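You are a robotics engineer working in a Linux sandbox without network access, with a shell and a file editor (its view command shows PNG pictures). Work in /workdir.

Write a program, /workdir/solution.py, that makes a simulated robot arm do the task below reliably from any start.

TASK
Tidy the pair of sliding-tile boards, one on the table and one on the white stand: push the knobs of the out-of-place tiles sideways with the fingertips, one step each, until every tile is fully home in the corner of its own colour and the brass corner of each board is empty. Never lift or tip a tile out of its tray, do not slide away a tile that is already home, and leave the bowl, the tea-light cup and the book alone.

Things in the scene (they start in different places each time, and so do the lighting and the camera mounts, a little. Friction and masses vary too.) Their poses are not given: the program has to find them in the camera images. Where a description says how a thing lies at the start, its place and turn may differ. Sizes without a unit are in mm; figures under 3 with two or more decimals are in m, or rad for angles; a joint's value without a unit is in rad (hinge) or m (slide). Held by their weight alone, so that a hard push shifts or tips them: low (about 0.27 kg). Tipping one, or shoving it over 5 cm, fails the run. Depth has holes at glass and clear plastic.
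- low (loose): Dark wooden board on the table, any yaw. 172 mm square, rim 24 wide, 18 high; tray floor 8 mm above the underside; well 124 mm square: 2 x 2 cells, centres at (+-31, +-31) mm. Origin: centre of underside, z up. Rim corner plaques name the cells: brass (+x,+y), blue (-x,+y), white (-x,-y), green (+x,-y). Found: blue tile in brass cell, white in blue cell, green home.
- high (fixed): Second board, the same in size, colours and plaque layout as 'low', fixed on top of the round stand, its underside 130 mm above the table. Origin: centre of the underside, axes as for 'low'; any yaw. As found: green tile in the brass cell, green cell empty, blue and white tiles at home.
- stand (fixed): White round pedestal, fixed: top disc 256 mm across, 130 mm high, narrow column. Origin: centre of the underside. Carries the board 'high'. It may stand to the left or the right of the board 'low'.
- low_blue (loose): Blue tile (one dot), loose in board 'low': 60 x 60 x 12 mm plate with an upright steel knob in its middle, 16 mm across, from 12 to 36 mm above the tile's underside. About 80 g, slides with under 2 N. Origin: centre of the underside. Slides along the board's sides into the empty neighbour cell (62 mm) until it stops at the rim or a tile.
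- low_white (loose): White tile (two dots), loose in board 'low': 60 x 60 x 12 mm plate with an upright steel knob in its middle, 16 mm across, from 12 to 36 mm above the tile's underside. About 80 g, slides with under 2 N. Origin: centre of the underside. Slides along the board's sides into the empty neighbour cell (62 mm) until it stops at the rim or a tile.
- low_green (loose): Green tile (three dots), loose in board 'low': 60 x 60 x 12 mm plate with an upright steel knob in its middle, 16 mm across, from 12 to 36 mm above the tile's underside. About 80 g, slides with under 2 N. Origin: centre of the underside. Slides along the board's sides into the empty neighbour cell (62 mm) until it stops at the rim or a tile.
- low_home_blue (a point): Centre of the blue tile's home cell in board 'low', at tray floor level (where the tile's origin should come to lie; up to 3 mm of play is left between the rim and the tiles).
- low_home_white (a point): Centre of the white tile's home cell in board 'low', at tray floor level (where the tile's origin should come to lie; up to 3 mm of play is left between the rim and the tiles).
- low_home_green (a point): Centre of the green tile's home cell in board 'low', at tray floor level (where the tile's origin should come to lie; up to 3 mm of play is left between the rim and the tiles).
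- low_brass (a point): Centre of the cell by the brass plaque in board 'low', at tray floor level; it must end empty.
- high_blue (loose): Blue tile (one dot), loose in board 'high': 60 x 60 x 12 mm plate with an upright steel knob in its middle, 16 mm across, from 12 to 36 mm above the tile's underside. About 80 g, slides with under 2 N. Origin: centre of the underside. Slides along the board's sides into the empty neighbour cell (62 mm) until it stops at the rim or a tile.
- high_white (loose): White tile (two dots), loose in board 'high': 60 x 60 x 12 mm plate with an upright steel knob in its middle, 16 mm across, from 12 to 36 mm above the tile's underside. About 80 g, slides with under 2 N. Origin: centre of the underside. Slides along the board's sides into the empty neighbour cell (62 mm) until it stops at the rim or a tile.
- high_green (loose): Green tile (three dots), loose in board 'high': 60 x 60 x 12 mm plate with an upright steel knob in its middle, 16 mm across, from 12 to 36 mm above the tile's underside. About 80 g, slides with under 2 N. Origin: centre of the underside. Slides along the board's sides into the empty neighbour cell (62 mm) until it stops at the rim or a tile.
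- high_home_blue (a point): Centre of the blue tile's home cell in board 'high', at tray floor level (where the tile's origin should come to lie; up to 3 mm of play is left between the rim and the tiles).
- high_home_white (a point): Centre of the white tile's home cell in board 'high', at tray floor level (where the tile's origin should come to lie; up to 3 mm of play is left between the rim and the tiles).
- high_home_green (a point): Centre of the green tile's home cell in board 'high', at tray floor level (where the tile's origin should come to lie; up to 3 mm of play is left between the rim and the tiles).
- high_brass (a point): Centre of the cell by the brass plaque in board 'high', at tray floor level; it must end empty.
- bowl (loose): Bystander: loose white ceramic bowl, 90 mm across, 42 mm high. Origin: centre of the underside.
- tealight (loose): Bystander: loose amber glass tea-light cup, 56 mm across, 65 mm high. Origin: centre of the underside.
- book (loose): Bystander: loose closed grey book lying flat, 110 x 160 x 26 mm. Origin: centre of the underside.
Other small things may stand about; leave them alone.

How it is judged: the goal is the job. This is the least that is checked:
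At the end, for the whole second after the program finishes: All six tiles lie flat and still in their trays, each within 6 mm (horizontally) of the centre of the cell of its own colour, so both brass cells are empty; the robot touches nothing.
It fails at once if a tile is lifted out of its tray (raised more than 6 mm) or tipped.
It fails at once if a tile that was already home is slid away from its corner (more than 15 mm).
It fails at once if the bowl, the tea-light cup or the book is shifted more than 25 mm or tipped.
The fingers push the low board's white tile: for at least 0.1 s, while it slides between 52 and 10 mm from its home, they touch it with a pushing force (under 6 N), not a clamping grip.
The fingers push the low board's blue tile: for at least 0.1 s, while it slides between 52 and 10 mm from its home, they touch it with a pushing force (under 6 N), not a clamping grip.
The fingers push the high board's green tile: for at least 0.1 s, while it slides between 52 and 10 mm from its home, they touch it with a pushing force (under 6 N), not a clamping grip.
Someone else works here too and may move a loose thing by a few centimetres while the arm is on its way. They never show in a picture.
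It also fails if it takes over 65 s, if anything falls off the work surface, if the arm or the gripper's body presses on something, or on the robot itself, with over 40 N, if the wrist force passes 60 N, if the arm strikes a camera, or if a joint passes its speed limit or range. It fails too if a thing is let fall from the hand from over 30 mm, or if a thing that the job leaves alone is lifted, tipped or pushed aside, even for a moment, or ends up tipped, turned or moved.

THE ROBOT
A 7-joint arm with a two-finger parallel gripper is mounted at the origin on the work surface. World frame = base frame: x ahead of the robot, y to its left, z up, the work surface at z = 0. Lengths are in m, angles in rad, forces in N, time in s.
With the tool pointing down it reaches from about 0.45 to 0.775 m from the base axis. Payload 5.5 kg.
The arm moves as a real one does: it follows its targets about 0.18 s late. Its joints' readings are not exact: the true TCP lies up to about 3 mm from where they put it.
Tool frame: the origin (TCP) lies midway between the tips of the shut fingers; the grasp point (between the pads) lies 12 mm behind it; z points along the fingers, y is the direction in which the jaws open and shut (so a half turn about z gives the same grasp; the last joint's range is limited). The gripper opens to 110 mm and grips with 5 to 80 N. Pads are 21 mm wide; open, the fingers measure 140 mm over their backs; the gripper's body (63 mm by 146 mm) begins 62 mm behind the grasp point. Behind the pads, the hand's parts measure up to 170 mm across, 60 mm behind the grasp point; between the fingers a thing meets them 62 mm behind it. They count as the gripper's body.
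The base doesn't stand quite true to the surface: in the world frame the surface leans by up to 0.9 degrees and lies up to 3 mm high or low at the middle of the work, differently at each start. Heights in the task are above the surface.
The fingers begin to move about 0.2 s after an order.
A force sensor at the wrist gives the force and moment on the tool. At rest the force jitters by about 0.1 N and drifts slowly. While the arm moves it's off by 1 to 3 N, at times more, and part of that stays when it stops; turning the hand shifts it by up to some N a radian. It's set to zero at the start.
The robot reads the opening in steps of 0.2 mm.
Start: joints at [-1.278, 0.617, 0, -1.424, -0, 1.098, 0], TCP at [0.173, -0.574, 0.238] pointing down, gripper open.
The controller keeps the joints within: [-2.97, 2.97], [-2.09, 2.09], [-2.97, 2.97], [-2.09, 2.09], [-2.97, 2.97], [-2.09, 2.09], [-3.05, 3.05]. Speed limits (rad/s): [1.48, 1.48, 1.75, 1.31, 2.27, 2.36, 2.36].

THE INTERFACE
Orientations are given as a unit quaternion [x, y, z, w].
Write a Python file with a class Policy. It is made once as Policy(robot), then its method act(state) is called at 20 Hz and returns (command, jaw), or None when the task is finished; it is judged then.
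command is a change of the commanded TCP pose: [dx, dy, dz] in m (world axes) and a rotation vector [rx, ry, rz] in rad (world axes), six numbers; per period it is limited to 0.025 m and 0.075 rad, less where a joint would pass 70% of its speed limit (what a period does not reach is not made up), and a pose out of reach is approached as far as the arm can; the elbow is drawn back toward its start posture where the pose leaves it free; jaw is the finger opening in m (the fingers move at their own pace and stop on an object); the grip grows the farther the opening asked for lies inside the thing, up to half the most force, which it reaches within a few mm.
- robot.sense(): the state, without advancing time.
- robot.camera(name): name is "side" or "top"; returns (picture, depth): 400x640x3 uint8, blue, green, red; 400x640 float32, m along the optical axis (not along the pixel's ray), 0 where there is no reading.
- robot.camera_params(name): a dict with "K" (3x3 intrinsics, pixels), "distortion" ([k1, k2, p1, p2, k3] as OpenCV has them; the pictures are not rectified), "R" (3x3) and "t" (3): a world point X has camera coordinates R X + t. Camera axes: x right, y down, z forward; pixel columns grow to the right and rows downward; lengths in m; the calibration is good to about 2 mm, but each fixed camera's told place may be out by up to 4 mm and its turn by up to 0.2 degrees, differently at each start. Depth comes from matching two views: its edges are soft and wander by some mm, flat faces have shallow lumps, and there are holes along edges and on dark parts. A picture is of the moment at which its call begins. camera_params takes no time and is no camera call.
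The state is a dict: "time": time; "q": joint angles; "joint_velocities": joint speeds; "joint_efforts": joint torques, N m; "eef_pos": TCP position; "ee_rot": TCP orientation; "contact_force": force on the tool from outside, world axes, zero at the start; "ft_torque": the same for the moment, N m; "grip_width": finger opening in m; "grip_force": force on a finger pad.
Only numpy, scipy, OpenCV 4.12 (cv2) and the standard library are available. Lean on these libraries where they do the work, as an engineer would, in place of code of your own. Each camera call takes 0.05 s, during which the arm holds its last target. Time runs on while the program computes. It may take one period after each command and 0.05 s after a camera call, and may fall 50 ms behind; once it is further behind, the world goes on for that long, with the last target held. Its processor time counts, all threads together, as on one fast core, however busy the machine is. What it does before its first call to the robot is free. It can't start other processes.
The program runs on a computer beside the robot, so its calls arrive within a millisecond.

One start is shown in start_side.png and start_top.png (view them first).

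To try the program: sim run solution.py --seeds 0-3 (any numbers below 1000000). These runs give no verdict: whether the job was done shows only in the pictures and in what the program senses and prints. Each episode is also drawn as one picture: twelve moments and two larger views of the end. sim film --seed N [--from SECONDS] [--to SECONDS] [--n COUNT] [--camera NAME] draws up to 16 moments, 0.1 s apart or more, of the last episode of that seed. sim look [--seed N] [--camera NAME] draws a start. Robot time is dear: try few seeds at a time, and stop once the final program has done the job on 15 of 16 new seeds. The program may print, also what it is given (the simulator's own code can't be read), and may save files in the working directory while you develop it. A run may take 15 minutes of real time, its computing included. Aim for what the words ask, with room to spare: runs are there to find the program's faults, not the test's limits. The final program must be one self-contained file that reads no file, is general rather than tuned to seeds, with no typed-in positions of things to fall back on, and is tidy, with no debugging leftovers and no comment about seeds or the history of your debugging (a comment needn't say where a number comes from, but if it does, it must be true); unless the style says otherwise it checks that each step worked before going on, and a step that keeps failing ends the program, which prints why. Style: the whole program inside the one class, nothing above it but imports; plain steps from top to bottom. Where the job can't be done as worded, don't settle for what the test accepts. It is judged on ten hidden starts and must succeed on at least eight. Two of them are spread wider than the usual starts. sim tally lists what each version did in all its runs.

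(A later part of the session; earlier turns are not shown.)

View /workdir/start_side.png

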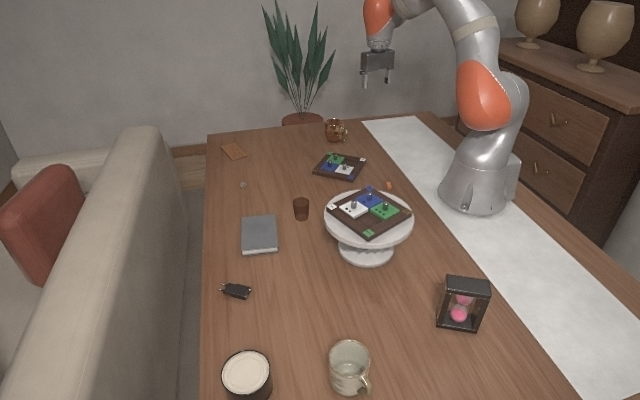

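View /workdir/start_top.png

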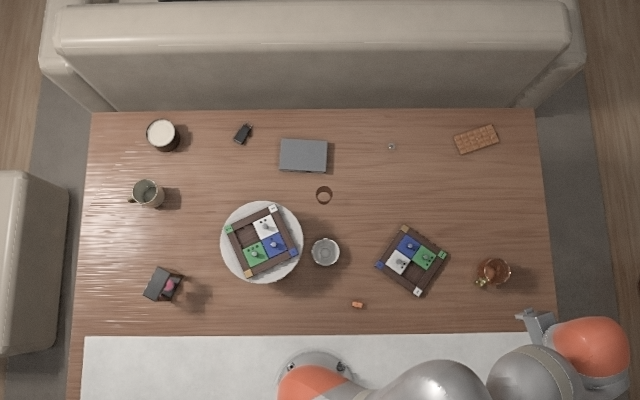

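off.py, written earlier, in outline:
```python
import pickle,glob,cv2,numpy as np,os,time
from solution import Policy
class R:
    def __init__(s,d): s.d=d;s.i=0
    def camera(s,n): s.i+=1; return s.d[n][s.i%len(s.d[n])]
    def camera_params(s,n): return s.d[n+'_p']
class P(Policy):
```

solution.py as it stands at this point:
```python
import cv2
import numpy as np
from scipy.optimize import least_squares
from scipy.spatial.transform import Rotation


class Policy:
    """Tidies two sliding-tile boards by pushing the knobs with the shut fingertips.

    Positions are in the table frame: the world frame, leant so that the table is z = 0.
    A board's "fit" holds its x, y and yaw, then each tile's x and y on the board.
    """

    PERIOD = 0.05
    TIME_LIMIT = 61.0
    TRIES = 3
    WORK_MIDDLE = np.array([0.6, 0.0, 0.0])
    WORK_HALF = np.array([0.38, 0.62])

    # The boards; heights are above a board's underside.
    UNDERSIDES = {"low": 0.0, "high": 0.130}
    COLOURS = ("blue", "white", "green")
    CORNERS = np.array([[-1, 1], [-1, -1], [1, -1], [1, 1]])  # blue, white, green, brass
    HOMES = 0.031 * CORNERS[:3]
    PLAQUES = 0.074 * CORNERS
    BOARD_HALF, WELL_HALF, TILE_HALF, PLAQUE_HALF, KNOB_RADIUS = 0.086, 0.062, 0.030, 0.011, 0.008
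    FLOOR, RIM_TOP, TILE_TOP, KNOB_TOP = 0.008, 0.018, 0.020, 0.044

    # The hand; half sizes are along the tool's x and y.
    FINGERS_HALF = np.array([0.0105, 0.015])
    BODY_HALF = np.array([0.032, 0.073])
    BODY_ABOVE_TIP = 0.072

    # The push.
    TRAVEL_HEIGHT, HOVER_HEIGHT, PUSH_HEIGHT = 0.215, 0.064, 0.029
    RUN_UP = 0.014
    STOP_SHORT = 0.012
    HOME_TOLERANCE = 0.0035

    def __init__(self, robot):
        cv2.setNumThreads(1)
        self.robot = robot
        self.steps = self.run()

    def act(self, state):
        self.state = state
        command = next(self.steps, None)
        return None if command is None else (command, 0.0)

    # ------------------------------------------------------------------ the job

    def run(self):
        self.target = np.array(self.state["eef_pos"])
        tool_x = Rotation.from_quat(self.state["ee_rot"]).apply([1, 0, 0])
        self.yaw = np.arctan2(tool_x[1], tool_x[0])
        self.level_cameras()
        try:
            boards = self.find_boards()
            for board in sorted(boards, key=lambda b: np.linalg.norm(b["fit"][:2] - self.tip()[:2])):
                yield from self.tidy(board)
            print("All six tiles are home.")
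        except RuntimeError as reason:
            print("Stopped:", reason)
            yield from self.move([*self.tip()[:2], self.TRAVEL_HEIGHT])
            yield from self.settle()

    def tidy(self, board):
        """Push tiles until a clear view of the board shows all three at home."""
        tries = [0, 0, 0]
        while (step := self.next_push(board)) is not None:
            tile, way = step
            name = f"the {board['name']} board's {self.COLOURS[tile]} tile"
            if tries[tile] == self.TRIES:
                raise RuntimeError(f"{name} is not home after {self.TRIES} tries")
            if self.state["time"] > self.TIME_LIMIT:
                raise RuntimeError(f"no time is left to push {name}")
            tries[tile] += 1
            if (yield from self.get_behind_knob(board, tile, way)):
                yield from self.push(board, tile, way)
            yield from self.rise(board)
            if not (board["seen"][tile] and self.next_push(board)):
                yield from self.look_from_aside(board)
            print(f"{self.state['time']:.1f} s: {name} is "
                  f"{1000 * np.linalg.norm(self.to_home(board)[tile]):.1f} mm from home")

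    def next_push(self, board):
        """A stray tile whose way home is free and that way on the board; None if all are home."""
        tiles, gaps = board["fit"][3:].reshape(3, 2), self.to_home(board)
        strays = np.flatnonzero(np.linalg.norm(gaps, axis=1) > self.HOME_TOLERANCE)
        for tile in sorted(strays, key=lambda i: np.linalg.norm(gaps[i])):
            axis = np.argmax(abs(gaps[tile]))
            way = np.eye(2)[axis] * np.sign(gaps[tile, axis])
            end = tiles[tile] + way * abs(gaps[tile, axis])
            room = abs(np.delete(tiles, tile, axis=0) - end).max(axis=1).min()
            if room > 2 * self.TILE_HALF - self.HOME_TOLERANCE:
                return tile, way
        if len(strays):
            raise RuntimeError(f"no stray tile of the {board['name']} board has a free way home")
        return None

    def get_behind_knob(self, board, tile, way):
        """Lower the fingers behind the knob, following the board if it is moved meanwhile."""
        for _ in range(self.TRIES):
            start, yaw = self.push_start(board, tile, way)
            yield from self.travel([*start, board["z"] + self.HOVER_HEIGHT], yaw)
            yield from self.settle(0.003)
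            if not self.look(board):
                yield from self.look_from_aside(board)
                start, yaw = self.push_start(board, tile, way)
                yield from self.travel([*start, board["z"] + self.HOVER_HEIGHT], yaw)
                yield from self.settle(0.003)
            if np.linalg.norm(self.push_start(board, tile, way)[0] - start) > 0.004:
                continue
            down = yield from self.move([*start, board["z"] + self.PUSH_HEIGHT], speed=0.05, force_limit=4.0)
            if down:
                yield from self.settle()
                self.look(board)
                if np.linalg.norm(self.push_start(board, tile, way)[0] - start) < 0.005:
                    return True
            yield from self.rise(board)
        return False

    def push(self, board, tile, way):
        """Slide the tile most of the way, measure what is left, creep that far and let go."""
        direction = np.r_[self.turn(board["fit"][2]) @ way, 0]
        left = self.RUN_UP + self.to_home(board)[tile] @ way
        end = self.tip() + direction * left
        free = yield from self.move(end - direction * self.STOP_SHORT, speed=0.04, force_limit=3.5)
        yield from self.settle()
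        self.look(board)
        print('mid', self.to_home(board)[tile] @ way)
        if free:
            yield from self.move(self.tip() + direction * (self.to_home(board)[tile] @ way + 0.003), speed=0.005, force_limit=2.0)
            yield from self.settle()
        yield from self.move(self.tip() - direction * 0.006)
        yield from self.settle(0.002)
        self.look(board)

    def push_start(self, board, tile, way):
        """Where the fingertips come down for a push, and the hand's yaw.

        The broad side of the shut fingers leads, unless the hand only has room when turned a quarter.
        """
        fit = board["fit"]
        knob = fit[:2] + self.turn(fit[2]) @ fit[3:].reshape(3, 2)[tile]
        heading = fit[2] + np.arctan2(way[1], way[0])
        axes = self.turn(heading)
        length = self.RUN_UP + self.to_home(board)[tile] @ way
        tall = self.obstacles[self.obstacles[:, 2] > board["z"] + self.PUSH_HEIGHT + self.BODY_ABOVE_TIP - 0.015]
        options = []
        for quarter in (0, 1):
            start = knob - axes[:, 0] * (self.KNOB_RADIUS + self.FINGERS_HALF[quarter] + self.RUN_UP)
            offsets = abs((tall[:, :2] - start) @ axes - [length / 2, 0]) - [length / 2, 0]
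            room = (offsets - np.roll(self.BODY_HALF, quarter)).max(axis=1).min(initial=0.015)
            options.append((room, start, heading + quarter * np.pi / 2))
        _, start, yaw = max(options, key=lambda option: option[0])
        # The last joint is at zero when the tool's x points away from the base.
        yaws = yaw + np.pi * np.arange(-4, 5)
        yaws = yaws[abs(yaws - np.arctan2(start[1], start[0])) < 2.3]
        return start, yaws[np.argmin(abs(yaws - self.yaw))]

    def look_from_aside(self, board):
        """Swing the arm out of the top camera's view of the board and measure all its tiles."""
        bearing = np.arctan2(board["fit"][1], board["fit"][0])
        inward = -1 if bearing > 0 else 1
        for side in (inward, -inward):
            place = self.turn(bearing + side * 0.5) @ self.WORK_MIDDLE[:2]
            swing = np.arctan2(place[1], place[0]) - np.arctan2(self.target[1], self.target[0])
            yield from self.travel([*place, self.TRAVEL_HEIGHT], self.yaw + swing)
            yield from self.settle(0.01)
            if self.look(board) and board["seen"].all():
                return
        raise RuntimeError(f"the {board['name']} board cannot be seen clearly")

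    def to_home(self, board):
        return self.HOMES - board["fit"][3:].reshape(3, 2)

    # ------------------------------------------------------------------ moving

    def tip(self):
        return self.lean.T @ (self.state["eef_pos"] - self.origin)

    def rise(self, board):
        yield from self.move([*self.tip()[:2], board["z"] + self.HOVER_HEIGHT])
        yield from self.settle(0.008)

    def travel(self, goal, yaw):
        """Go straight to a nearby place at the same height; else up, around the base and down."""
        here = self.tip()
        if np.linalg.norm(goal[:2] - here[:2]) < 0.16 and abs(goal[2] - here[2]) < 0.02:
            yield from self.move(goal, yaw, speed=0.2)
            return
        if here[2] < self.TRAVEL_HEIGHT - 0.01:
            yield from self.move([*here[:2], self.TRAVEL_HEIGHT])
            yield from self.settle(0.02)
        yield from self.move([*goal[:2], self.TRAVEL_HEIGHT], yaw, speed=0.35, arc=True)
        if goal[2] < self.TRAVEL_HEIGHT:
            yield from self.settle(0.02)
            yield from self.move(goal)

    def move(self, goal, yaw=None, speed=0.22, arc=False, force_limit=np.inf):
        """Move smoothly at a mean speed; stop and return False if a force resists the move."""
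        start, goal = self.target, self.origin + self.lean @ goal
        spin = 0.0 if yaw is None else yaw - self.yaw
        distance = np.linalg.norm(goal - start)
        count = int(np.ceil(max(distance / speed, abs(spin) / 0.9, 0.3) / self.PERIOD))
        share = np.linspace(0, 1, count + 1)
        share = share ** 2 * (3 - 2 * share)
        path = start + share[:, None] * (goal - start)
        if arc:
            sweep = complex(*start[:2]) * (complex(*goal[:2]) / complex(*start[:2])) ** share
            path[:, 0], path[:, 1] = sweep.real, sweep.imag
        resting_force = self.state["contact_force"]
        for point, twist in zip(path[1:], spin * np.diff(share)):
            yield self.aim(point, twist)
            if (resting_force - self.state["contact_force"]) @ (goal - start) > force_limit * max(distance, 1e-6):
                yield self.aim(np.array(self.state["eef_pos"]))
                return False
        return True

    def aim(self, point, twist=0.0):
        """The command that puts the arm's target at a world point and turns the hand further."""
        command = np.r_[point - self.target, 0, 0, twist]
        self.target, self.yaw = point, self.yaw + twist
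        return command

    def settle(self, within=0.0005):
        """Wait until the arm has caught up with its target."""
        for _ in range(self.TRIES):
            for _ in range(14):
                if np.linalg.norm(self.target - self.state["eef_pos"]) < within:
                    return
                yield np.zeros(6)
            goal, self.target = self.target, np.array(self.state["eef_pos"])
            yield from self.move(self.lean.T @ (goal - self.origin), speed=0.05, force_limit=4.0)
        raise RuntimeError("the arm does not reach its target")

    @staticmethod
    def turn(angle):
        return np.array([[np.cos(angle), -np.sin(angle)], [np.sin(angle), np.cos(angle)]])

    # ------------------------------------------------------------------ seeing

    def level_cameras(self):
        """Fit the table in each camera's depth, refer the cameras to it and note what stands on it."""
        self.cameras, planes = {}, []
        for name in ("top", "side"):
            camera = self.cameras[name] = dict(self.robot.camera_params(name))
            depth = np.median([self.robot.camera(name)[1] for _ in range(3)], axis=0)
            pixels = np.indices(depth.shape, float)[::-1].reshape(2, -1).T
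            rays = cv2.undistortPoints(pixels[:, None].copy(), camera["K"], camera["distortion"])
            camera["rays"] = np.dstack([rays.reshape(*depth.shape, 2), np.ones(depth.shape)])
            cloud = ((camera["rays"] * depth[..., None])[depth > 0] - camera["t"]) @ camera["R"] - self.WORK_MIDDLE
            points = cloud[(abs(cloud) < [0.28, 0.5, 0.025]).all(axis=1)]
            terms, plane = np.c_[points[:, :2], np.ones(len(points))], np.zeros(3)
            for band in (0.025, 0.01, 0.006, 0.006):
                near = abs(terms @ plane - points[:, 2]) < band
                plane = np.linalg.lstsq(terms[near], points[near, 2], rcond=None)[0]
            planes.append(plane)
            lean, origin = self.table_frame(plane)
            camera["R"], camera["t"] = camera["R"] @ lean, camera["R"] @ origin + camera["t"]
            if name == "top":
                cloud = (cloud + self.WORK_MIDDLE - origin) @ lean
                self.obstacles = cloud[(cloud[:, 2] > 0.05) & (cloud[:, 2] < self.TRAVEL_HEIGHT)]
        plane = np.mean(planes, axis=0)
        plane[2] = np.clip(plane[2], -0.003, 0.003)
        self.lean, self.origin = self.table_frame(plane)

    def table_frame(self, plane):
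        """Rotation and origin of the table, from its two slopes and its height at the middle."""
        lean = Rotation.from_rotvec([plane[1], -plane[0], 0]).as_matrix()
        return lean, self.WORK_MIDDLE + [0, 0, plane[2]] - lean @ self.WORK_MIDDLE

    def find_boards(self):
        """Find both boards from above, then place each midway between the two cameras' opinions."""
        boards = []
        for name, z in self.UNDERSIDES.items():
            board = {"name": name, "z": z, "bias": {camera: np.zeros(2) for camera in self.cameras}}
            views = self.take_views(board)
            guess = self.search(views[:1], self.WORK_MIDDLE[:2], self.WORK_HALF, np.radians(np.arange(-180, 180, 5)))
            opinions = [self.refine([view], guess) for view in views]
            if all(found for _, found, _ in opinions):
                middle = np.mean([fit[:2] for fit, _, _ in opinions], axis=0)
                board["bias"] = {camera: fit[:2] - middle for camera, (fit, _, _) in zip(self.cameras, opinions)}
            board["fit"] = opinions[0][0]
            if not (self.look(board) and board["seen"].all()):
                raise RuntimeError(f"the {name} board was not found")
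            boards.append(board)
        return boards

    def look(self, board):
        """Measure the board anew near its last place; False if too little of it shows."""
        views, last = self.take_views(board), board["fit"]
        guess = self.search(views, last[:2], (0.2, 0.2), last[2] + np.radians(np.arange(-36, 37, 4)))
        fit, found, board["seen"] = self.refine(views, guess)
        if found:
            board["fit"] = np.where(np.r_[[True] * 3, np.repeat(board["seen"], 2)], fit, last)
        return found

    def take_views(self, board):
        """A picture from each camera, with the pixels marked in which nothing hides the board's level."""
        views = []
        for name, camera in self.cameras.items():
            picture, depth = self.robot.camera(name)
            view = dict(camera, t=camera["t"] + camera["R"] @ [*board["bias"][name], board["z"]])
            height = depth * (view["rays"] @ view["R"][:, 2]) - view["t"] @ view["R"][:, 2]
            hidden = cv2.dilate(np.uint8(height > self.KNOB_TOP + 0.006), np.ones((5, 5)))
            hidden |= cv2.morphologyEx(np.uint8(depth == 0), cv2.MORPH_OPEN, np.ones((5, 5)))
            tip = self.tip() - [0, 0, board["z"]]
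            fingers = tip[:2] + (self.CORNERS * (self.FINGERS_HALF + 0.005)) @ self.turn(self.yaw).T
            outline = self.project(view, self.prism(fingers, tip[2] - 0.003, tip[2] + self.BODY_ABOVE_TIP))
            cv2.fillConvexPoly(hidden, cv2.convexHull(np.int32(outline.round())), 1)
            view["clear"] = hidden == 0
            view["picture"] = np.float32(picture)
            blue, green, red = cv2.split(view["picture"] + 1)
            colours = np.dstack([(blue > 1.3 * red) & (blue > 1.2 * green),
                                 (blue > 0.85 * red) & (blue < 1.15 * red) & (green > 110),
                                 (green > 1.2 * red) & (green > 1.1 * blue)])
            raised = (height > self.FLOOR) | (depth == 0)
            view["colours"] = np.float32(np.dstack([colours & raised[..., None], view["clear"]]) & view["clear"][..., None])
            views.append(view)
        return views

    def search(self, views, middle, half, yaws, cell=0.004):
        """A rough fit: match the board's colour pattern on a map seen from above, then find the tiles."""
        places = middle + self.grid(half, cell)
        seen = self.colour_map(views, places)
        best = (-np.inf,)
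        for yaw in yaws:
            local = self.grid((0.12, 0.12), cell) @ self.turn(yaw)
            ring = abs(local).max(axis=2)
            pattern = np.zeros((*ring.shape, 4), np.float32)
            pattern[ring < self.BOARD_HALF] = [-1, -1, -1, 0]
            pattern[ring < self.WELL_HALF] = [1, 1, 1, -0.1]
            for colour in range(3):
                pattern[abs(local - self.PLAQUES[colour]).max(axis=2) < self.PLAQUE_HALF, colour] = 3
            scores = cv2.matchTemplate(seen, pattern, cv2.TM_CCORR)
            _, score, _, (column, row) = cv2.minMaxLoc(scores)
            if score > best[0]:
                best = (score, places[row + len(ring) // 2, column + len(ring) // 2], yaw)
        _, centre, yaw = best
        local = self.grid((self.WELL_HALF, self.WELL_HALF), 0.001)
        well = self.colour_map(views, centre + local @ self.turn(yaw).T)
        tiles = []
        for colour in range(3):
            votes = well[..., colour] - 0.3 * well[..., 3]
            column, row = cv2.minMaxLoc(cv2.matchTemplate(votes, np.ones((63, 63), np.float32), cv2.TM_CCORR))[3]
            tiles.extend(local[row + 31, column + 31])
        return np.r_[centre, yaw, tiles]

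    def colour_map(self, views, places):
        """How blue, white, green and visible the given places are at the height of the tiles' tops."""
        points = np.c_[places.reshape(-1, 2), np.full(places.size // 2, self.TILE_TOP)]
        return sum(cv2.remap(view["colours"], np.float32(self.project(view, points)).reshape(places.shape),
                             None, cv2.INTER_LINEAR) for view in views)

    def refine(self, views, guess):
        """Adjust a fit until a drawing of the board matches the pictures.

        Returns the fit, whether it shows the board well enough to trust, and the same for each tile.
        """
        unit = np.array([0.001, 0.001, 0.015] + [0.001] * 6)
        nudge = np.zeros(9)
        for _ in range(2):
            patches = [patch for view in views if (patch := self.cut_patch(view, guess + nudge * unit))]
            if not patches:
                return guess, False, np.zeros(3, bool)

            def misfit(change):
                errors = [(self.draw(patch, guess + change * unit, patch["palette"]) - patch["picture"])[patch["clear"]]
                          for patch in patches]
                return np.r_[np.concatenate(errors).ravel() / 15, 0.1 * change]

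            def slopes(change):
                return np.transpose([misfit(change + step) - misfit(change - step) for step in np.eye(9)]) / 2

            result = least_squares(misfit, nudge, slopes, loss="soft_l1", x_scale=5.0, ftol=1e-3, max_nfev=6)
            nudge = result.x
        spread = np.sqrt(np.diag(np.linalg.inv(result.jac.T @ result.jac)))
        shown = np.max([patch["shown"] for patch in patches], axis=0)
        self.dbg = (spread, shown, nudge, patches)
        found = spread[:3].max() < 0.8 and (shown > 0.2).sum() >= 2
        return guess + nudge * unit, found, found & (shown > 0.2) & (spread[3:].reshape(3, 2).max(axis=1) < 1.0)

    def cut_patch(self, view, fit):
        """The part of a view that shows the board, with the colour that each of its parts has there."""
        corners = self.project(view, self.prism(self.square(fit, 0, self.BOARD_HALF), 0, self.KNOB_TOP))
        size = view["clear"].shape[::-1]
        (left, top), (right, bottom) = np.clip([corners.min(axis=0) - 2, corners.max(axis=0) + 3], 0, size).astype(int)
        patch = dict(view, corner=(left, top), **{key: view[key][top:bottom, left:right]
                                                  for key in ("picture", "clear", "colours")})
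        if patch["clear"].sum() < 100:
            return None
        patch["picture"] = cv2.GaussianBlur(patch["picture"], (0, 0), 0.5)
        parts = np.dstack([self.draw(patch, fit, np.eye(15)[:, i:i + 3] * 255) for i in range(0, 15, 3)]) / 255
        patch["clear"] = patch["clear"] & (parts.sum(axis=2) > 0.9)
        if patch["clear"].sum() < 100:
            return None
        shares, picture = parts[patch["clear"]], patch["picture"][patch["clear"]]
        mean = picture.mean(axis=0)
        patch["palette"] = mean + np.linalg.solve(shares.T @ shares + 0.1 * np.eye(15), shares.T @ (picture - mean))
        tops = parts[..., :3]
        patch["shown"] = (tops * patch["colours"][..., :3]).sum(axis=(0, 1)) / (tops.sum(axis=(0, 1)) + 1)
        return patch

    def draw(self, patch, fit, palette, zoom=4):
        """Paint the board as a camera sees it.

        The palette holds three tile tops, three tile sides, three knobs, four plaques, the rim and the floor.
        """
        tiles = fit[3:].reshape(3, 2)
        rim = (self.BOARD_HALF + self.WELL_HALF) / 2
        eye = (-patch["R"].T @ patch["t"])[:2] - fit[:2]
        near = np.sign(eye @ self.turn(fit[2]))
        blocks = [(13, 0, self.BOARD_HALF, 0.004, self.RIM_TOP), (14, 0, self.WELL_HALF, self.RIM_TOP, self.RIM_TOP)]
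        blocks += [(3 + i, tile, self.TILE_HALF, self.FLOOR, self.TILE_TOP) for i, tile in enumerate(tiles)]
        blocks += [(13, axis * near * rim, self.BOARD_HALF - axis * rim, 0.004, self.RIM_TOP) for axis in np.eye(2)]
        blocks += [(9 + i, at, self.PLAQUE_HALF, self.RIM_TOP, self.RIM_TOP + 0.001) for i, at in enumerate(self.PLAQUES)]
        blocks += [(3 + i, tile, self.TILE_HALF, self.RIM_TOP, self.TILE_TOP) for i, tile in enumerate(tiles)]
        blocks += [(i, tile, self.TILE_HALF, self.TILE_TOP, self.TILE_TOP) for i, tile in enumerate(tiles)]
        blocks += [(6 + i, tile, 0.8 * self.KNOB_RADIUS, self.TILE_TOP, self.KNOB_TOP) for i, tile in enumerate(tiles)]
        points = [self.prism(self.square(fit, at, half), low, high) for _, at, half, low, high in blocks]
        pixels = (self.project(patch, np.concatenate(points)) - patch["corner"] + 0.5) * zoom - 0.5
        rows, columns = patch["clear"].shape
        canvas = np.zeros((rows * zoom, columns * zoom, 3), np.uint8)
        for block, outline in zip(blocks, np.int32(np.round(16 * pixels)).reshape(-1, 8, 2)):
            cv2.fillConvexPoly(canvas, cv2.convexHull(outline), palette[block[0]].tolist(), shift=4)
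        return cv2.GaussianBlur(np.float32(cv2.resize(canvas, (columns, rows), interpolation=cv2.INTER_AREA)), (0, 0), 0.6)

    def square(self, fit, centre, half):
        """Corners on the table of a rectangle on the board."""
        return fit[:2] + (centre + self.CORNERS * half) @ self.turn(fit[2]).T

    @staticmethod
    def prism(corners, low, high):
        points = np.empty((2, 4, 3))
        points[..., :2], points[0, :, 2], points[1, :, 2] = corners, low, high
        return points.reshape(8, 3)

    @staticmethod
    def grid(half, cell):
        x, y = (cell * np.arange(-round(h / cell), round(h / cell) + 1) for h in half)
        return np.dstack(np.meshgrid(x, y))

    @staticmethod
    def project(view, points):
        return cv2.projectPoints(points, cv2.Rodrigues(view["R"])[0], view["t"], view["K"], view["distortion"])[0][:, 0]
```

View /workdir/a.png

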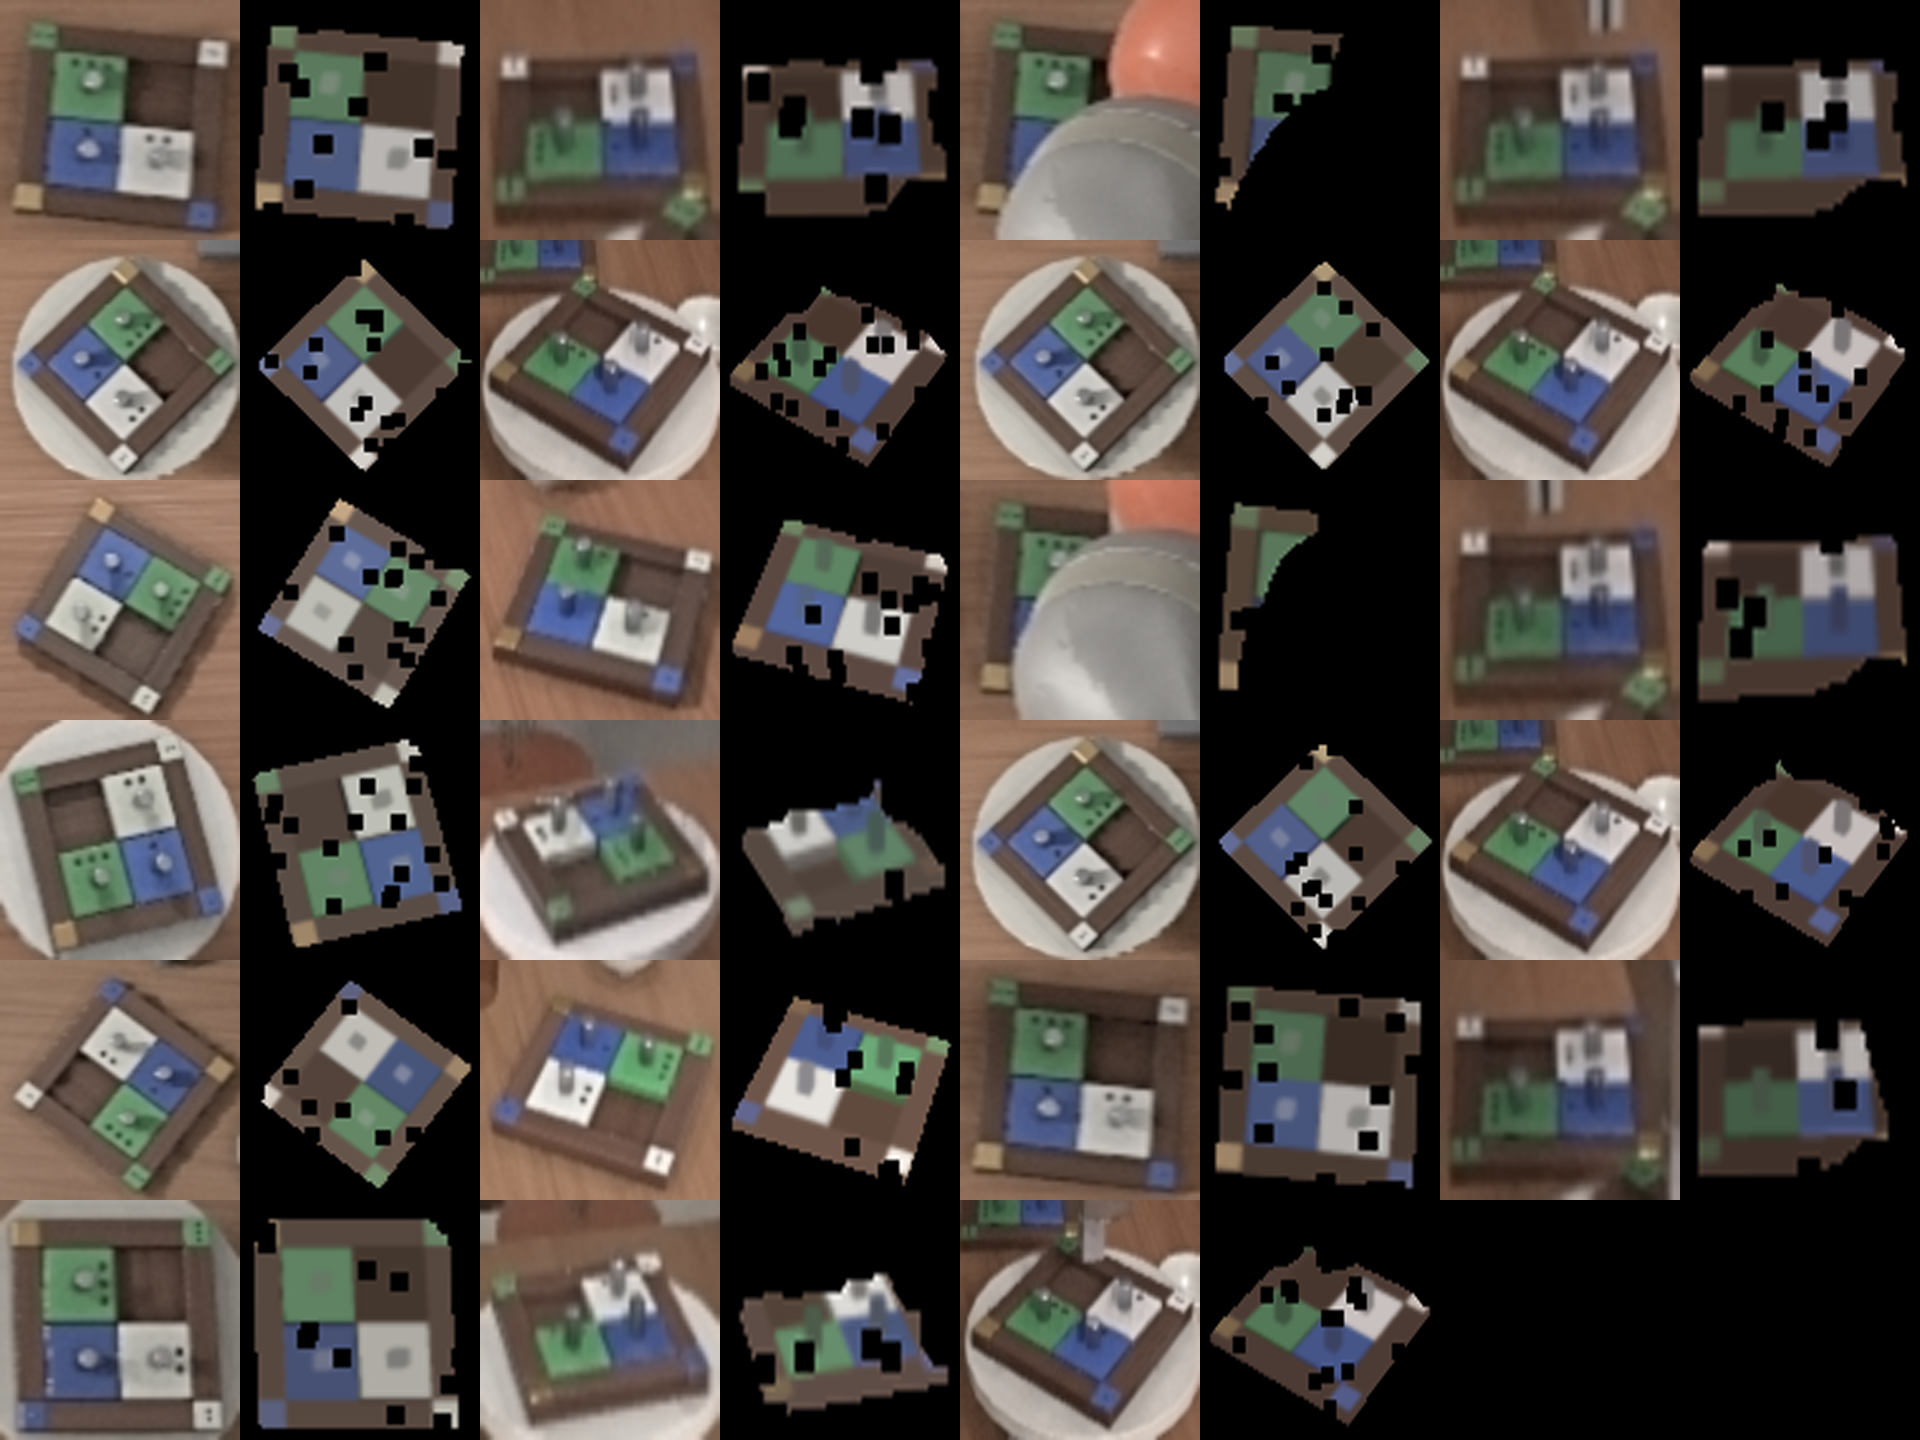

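```bash
cd /workdir; cat > ed.py <<'E'
import re
s=open('solution.py').read()
def rep(a,b):
    global s
    assert s.count(a)==1,a
    s=s.replace(a,b)
def fn(name,new):
    global s
    m=re.search(r'    def %s\(.*?(?=\n    (def |@|# ---))'%name,s,re.S); s=s[:m.start()]+new.strip('\n')+'\n'+s[m.end():]
def save(): open('solution.py','w').write(s)
E
cat > e1.py <<'E'
from ed import *
rep("np.uint8(height > self.KNOB_TOP + 0.006)","np.uint8((height > self.KNOB_TOP + 0.012) & (depth > 0))")
fn('colour_map','''
    def colour_map(self, views, places):
        """How blue, white, green and visible a grid of places is at the height of the tiles' tops."""
        first = places[0, 0]
        plane = np.transpose([[*places[0, 1] - first, 0, 0], [*places[1, 0] - first, 0, 0], [*first, self.TILE_TOP, 1]])
        total = 0
        for view in views:
            to_grid = np.linalg.inv(np.c_[view["R"], view["t"]] @ plane)
            maps = cv2.initUndistortRectifyMap(view["K"], view["distortion"], to_grid, np.eye(3),
                                               places.shape[1::-1], cv2.CV_32FC1)
            total += cv2.remap(view["colours"], *maps, cv2.INTER_LINEAR)
        return total
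''')
fn('refine','''
    def refine(self, views, guess):
        """Adjust a fit until a drawing of the board matches the pictures.

        Returns the fit, whether it shows the board well enough to trust, and the same for each tile.
        """
        unit = np.array([0.001, 0.001, 0.015] + [0.001] * 6)
        nudge = np.zeros(9)
        for _ in range(8):
            fit = guess + nudge * unit
            patches = [patch for view in views if (patch := self.cut_patch(view, fit))]
            if not patches:
                return guess, False, np.zeros(3, bool)
            errors = self.misfit(patches, fit)
            slopes = np.array([self.misfit(patches, fit + change) - self.misfit(patches, fit - change)
                               for change in np.diag(unit)]) / 2
            weighted = slopes / (1 + errors ** 2)
            covariance = np.linalg.inv(weighted @ slopes.T + 0.02 * np.eye(9))
            step = covariance @ (weighted @ errors + 0.02 * nudge)
            nudge -= np.clip(step, -3, 3)
            if abs(step).max() < 0.2:
                break
        spread = np.sqrt(np.diag(covariance))
        shown = np.max([patch["shown"] for patch in patches], axis=0)
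        self.dbg = (spread, shown, nudge, patches)
        found = spread[:3].max() < 0.8 and (shown > 0.2).sum() >= 2
        return guess + nudge * unit, found, found & (shown > 0.2) & (spread[3:].reshape(3, 2).max(axis=1) < 1.0)

    def misfit(self, patches, fit):
        """Drawing minus picture over the unhidden pixels, in units of the usual mismatch."""
        errors = [(self.draw(patch, fit, patch["palette"]) - patch["picture"])[patch["clear"]] for patch in patches]
        return np.concatenate(errors).ravel() / 20
''')
rep("from scipy.optimize import least_squares\n","")
rep("np.eye(15)[:, i:i + 3] * 255) for i in range(0, 15, 3)","np.eye(18)[:, i:i + 3] * 255) for i in range(0, 18, 3)")
rep("0.1 * np.eye(15)","0.1 * np.eye(18)")
rep("        blocks += [(6 + i,","""        blocks += [(15 + i, tile + [0.015 * (dot - i / 2), -0.02], 0.003, self.TILE_TOP, self.TILE_TOP)
                   for i, tile in enumerate(tiles) for dot in range(i + 1)]
        blocks += [(6 + i,""")
rep("self.square(fit, at, half), low","self.square(fit, at, half - self.SHR), low")
rep("    TRIES = 3\n","    TRIES = 3\n    SHR = 0.0004\n    BL=0.6\n")
rep("(0, 0), 0.6)","(0, 0), self.BL)")
save()
E
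python3 e1.py; OMP_NUM_THREADS=1 python3 off.py
cat > tune.py <<'E'
from off import *
S=[]
for f in fs:
    d=pickle.load(open(f,'rb'));p=Policy(R(d));p.state=d['st'];p.yaw=0;p.level_cameras()
    for b in p.find_boards(): S.append((p,p.take_views(b),b['fit']))
def ev(**k):
    old={a:getattr(Policy,a) for a in k}
    for a in k:setattr(Policy,a,k[a])
    e=[];c=[]
    for p,v,f in S:
        r=[];cc=[]
        for w in v:
            r.append(p.refine([w],f)[0][3:]); cc.append(np.log1p(p.misfit(p.dbg[3],p.refine([w],f)[0])**2).mean())
        e.append([r[0]-r[1],abs(r[0])-.031,abs(r[1])-.031]);c.append(cc)
    e=np.array(e)*1e3;print(k,'%.2f %.2f %.2f'%tuple(np.sqrt((e**2).mean((0,2)))),abs(e).max((0,2)),np.mean(c,0)*1000)
    for a in k:setattr(Policy,a,old[a])
ev();ev(SHR=0);ev(SHR=.0008);ev(BL=.5);ev(BL=.75);ev(PLAQUE_HALF=.012);ev(PLAQUE_HALF=.01)
E
OMP_NUM_THREADS=1 python3 tune.py
```

```text
1 [ 623.2 -259.  1439.6   29.6   31.4  -31.8   31.2   31.2  -30.5] True [1 1 1] sp [13 13  8 26 26 16 17 20 22] sh [89 94 79] nu 3.2 t 0.17
1 [ 618.1 -260.7 1446.5   32.1   30.   -31.8   30.8   30.7  -31.2] True [1 1 1] sp [30 35 22 58 39 47 31 68 45] sh [85 85 73] nu 2.8 t 0.17
2 [ 620.5 -259.6 1440.6   30.7   31.1  -31.7   31.    31.   -30.8] True [1 1 1] sp [11 12  8 21 18 15 14 20 19] sh [89 93 78] nu 1.4 t 0.15
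1 [ 613.1  149.6 -786.7  -30.4   30.7  -30.4  -31.5   31.3   28.6] True [1 1 1] sp [ 9 12  7 18 22 12 13 19 17] sh [91 94 85] nu 1.6 t 0.10
1 [ 608.1  146.9 -793.6  -31.8   32.6  -31.5  -29.4   30.2   32.5] True [1 1 1] sp [12 14  9 22 24 14 21 24 29] sh [90 94 85] nu 4.5 t 0.18
2 [ 611.   148.6 -791.1  -31.3   31.2  -30.4  -31.    31.1   29. ] True [1 1 1] sp [ 6  7  6 14 12  8 10 16 14] sh [90 92 83] nu 2.1 t 0.32
T 3.4045995569999996 [array([5.1, 1.8]), array([5.1, 2.7])]
1 [ 474.6  156.3 -571.7   31.8   30.8  -31.6   30.6   31.3  -30.5] True [1 1 1] sp [13 13  9 24 19 18 13 23 17] sh [90 94 79] nu 5.3 t 0.19
1 [ 477.7  148.1 -570.6   30.6   33.5  -31.9   32.6   30.   -27.9] True [1 1 1] sp [15 16 10 26 29 17 19 25 34] sh [93 95 82] nu 7.9 t 0.20
2 [ 476.3  152.2 -570.8   31.6   31.1  -31.9   30.7   30.6  -30.2] True [1 1 1] sp [ 9  9  6 17 18 13 10 16 16] sh [91 95 83] nu 3.6 t 0.34
1 [ 462.9 -346.8 1746.2  -31.5   31.9  -29.8  -30.8   31.1   30.6] True [1 1 1] sp [14 12  8 20 22 15 16 15 21] sh [95 94 84] nu 2.9 t 0.13
1 [ 467.3 -353.1 1729.6  -30.1   32.8  -27.6  -29.5   32.1   33.1] True [1 1 1] sp [30 38 26 80 62 40 35 75 53] sh [79 88 73] nu 7.3 t 0.18
2 [ 465.2 -349.8 1745.9  -31.5   32.2  -29.5  -30.4   31.1   30.8] True [1 1 1] sp [12 11  8 20 21 14 15 15 20] sh [95 94 84] nu 2.8 t 0.24
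T 3.74335737 [array([-3.2,  8.2]), array([-4.5,  6.3])]
1 [  533.8   134.1 -2134.3    29.9    31.    -30.3    30.5    30.9   -30.8] True [1 1 1] sp [14 13 10 31 29 19 16 15 21] sh [86 94 80] nu 4.0 t 0.16
1 [  532.    136.6 -2132.4    30.7    31.3   -30.3    31.3    31.9   -30.3] True [1 1 1] sp [11 10  8 34 26 16 12 28 21] sh [88 93 86] nu 4.6 t 0.23
2 [  533.2   135.6 -2131.7    30.5    30.9   -30.2    30.7    30.8   -30.9] True [1 1 1] sp [ 9  8  6 22 18 11  9 15 15] sh [89 94 89] nu 4.8 t 0.49
1 [ 534.1 -309.    75.8  -33.    28.3  -30.9  -32.8   30.3   30.2] True [1 1 1] sp [14 15  9 25 21 16 17 17 20] sh [89 94 88] nu 3.0 t 0.19
1 [ 530.9 -308.7   83.4  -29.8   30.9  -29.   -29.9   31.8   30.3] True [1 1 1] sp [38 38 24 46 67 39 42 64 83] sh [79 89 81] nu 3.3 t 0.16
2 [ 532.7 -308.8   80.6  -31.4   30.8  -31.3  -32.2   30.3   30.2] True [1 1 1] sp [13 13  8 21 24 14 15 17 18] sh [87 93 88] nu 1.4 t 0.22
T 3.7917835879999995 [array([ 1.8, -2.6]), array([ 3.2, -0.3])]
1 [  606.4  -232.8 -2798.4    31.3    32.2   -31.9    31.4    30.8   -29.4] True [1 1 1] sp [13 14 10 24 29 17 17 35 27] sh [92 94 76] nu 4.4 t 0.18
1 [  606.8  -233.  -2793.4    32.     30.9   -31.3    31.7    30.2   -33.4] True [1 1 1] sp [18 21 13 57 76 24 29 50 57] sh [76 90 68] nu 4.7 t 0.20
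2 [  606.5  -233.  -2796.8    31.3    31.9   -31.9    31.2    30.9   -31.7] True [1 1 1] sp [11 12  8 28 30 15 14 25 30] sh [92 94 74] nu 2.9 t 0.37
1 [  586.6   193.6 -2991.6   -31.8    30.3   -29.9   -30.7    31.3    30.9] True [1 1 1] sp [12 14  8 18 24 14 15 14 25] sh [94 91 77] nu 2.8 t 0.12
1 [  585.2   194.2 -2987.4   -33.     30.7   -31.3   -30.3    30.5    31.2] True [1 1 1] sp [12  9  9 27 30 11 14 31 35] sh [90 94 85] nu 4.0 t 0.19
2 [  585.6   193.9 -2991.    -32.3    30.8   -31.1   -30.6    30.9    31. ] True [1 1 1] sp [ 8  7  6 16 18  9  9 13 20] sh [94 92 85] nu 4.0 t 0.41
T 3.807072030999999 [array([-0.5,  0.2]), array([ 1.4, -0.5])]
1 [  504.1  -230.9 -1057.4    33.5    30.8   -28.3    30.4    33.    -31.5] True [1 1 1] sp [16 18 11 37 32 21 19 28 31] sh [77 95 68] nu 3.0 t 0.22
1 [  503.1  -228.3 -1068.7    31.9    32.5   -30.3    31.9    32.5   -28.6] True [1 1 1] sp [27 20 18 78 85 23 35 58 65] sh [82 91 76] nu 3.7 t 0.20
2 [  503.6  -229.5 -1058.7    33.4    30.8   -28.4    30.5    30.4   -31.2] True [1 1 1] sp [11 12 10 27 29 14 14 25 28] sh [81 95 78] nu 2.6 t 0.40
1 [ 475.2  204.4 2410.2  -32.2   30.1  -31.2  -30.8   30.5   31. ] True [1 1 1] sp [13 13  9 26 28 14 14 21 19] sh [85 94 74] nu 2.2 t 0.15
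1 [ 477.1  208.4 2416.2  -30.6   30.2  -32.1  -31.9   31.5   27.3] True [1 1 1] sp [13 15 11 30 34 16 18 22 25] sh [92 92 91] nu 4.4 t 0.26
2 [ 475.9  206.9 2408.1  -31.8   30.1  -31.8  -31.5   30.7   28.5] True [1 1 1] sp [ 9  9  7 18 20 11 11 16 17] sh [92 94 90] nu 3.3 t 0.51
T 4.188051306000002 [array([ 1. , -2.6]), array([-1.8, -4.1])]
1 [  486.6   312.8 -2858.2    31.4    31.6   -30.     30.7    30.8   -30. ] True [1 1 1] sp [12 11  8 14 16 14 13 14 18] sh [93 93 76] nu 3.4 t 0.10
1 [  487.4   312.5 -2850.8    31.5    30.4   -30.3    30.     30.6   -31.1] True [1 1 1] sp [ 8  8  6 16 17 11 10 16 16] sh [90 93 83] nu 3.5 t 0.15
2 [  487.1   312.9 -2852.6    32.     31.7   -30.2    30.6    30.1   -30.8] True [1 1 1] sp [ 6  7  5 14 14  9  9 11 13] sh [93 94 84] nu 4.1 t 0.54
1 [  440.8  -179.6 -1750.5   -31.     30.2   -30.6   -31.7    30.3    30. ] True [1 1 1] sp [11 11  8 18 18 13 14 17 16] sh [93 94 84] nu 1.0 t 0.12
1 [  442.3  -179.7 -1754.9   -30.1    29.7   -31.4   -30.8    29.6    31.7] True [1 1 1] sp [22 18 16 87 27 25 20 61 35] sh [89 94 64] nu 2.7 t 0.19
2 [  441.2  -179.4 -1750.9   -31.     30.7   -30.7   -31.1    30.6    30.7] True [1 1 1] sp [10  9  7 17 15 11 11 17 16] sh [93 94 85] nu 0.4 t 0.11
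T 3.6098736030000005 [array([-0.8,  0.4]), array([-1.5,  0.1])]
1 [ 567.7  302.8 2015.3   29.4   30.7  -31.8   31.3   28.9  -31.2] True [1 1 1] sp [12 13  9 22 16 15 12 20 19] sh [91 93 76] nu 2.8 t 0.11
1 [ 571.5  304.9 2022.2   32.3   30.5  -30.1   30.7   30.7  -31.6] True [1 1 1] sp [ 9  9  6 20 16 12 11 17 16] sh [93 95 88] nu 4.9 t 0.25
2 [ 569.6  304.4 2019.2   30.8   31.1  -31.1   31.1   30.   -31.5] True [1 1 1] sp [ 6  7  5 14 10 10  9 13 12] sh [92 95 89] nu 2.8 t 0.29
1 [ 549.8 -158.3 3017.4  -31.1   30.3  -30.6  -30.9   30.9   29.5] True [1 1 1] sp [13 14  8 21 22 15 16 17 21] sh [95 94 82] nu 2.5 t 0.14
1 [ 552.8 -155.3 3012.6  -32.4   31.4  -32.   -30.4   30.    34.1] True [1 1 1] sp [23 18 17 51 92 23 25 45 63] sh [82 89 77] nu 6.1 t 0.21
2 [ 551.5 -157.  3016.5  -31.    30.6  -31.   -30.9   31.    29.3] True [1 1 1] sp [11 11  7 19 20 12 12 16 18] sh [95 93 82] nu 5.3 t 0.32
T 3.673275822000001 [array([-3.8, -2.2]), array([-3., -3.])]
1 [  496.6  -127.3 -2044.2    31.     31.3   -31.6    30.5    29.4   -30.9] True [1 1 1] sp [16 15 11 29 30 19 15 26 23] sh [90 93 77] nu 2.5 t 0.09
1 [  501.3  -126.8 -2043.2    27.8    31.5   -32.8    31.1    28.2   -30.1] True [1 1 1] sp [29 22 20 74 44 36 24 60 42] sh [77 89 72] nu 5.3 t 0.20
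2 [  498.9  -126.9 -2045.2    30.8    31.5   -31.7    31.2    29.6   -30.5] True [1 1 1] sp [13 12  9 27 25 17 14 24 22] sh [90 93 78] nu 3.6 t 0.25
1 [  518.3   343.5 -3074.7   -31.5    30.7   -30.4   -30.5    30.4    31.1] True [1 1 1] sp [13 10  7 21 13 14 11 16 13] sh [91 92 76] nu 4.1 t 0.13
1 [  519.8   344.3 -3071.7   -33.3    30.6   -31.9   -30.5    29.1    30.4] True [1 1 1] sp [11  8  8 22 17 10 11 24 28] sh [92 94 85] nu 4.3 t 0.23
2 [  519.1   344.3 -3073.5   -32.2    30.9   -31.4   -30.4    30.     31.2] True [1 1 1] sp [ 7  6  5 12 11  8  7 13 12] sh [92 94 85] nu 4.2 t 0.40
T 3.5339633940000006 [array([-4.6, -0.5]), array([-1.5, -0.7])]
1 [ 623.2 -258.9 1439.4   29.6   31.5  -31.9   31.3   31.2  -30.4] True [1 1 1] sp [13 13  8 26 26 16 17 21 22] sh [89 93 78] nu 3.2 t 0.17
1 [ 618.  -259.9 1440.2   31.7   30.2  -32.4   30.4   30.3  -31.2] True [1 1 1] sp [32 32 22 54 41 41 32 70 46] sh [85 85 73] nu 3.4 t 0.18
2 [ 620.5 -259.4 1440.7   30.6   31.1  -31.7   31.    31.   -30.8] True [1 1 1] sp [11 12  8 21 18 15 15 20 19] sh [89 93 79] nu 1.3 t 0.16
1 [ 613.4  149.7 -787.4  -30.7   30.9  -30.5  -31.6   31.1   28.6] True [1 1 1] sp [ 9 10  7 20 21 14 12 18 14] sh [91 93 84] nu 1.7 t 0.18
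1 [ 608.   147.  -793.7  -31.6   32.8  -31.6  -29.2   30.3   32.4] True [1 1 1] sp [12 14 10 23 23 13 20 25 30] sh [91 93 85] nu 4.0 t 0.24
2 [ 610.9  148.5 -790.5  -31.2   31.5  -30.5  -30.9   30.9   28.7] True [1 1 1] sp [ 6  7  6 14 12  9 10 16 14] sh [90 92 84] nu 2.6 t 0.47
2 [ 621.2 -257.9 1446.    30.3   30.4  -34.3   31.    29.3  -30.5] True [1 1 1] sp [18 18 13 23 30 35 24 22 31] sh [85 84 73] nu 3.3 t 0.39
2 [ 610.8  148.2 -791.8  -31.3   31.7  -30.7  -30.7   31.    29.2] True [1 1 1] sp [ 6  7  6 14 14  8 11 16 14] sh [90 93 84] nu 1.8 t 0.35
0.481593758999999
2 [ 621.  -259.2 1443.2   30.2   31.1  -31.5   30.8   30.5  -30.4] True [1 1 1] sp [17 16 13 20 22 31 24 21 18] sh [85 83 74] nu 2.5 t 0.36
2 [ 610.9  148.2 -792.1  -31.4   31.7  -30.7  -30.7   30.7   29. ] True [1 1 1] sp [ 6  7  6 14 15  8 10 14 13] sh [90 92 84] nu 1.0 t 0.27
0.4322296630000011
2 [ 621.1 -258.6 1444.6   30.4   30.9  -33.8   31.    30.   -30.5] True [1 1 1] sp [17 17 12 22 28 37 24 21 20] sh [83 83 73] nu 2.8 t 0.30
2 [ 610.9  148.2 -791.7  -31.4   31.8  -30.8  -30.7   30.8   29.1] True [1 1 1] sp [ 6  7  6 14 15  9 10 15 14] sh [90 92 85] nu 1.9 t 0.32
0.42907228099999983
2 [ 621.2 -258.8 1445.3   30.5   30.3  -33.5   31.1   29.6  -30. ] True [1 1 1] sp [17 16 12 24 27 35 23 18 19] sh [85 83 73] nu 2.5 t 0.30
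2 [ 610.8  148.1 -791.8  -31.4   31.9  -30.8  -30.6   30.8   29.3] True [1 1 1] sp [ 6  7  6 14 15  9 11 15 14] sh [90 93 83] nu 1.7 t 0.27
0.41038885150000226
2 [ 620.8 -259.7 1439.9   30.6   31.6  -31.9   31.2   31.3  -30. ] True [1 1 1] sp [11 12  8 21 18 14 14 18 18] sh [89 93 78] nu 3.6 t 0.26
2 [ 610.5  148.6 -793.9  -31.6   33.5  -31.1  -29.2   30.9   32.4] True [1 1 1] sp [13 15  9 25 24 15 20 26 34] sh [92 94 85] nu 3.4 t 0.38
0.43566852749999896
{} 1.39 0.82 1.23 [4.5 2.9 4.4] [271.5 218.1]
{'SHR': 0} 1.62 0.87 1.48 [4.6 2.3 4.2] [277.  221.8]
{'SHR': 0.0008} 1.45 0.98 1.25 [4.5 3.4 4.4] [275.4 222.3]
{'BL': 0.5} 1.31 0.83 1.14 [3.4 2.8 3.1] [267.7 222.1]
{'BL': 0.75} 1.75 0.91 1.70 [5.1 3.1 5.1] [288.8 227.5]
{'PLAQUE_HALF': 0.012} 1.73 0.88 1.53 [5.  2.8 5.1] [274.6 220.3]
{'PLAQUE_HALF': 0.01} 1.38 0.96 1.33 [3.5 3.2 3.5] [279.9 227.6]
[ WARN:0@38.909] global loadsave.cpp:1063 imwrite_ Unsupported depth image for selected encoder is fallbacked to CV_8U.
```

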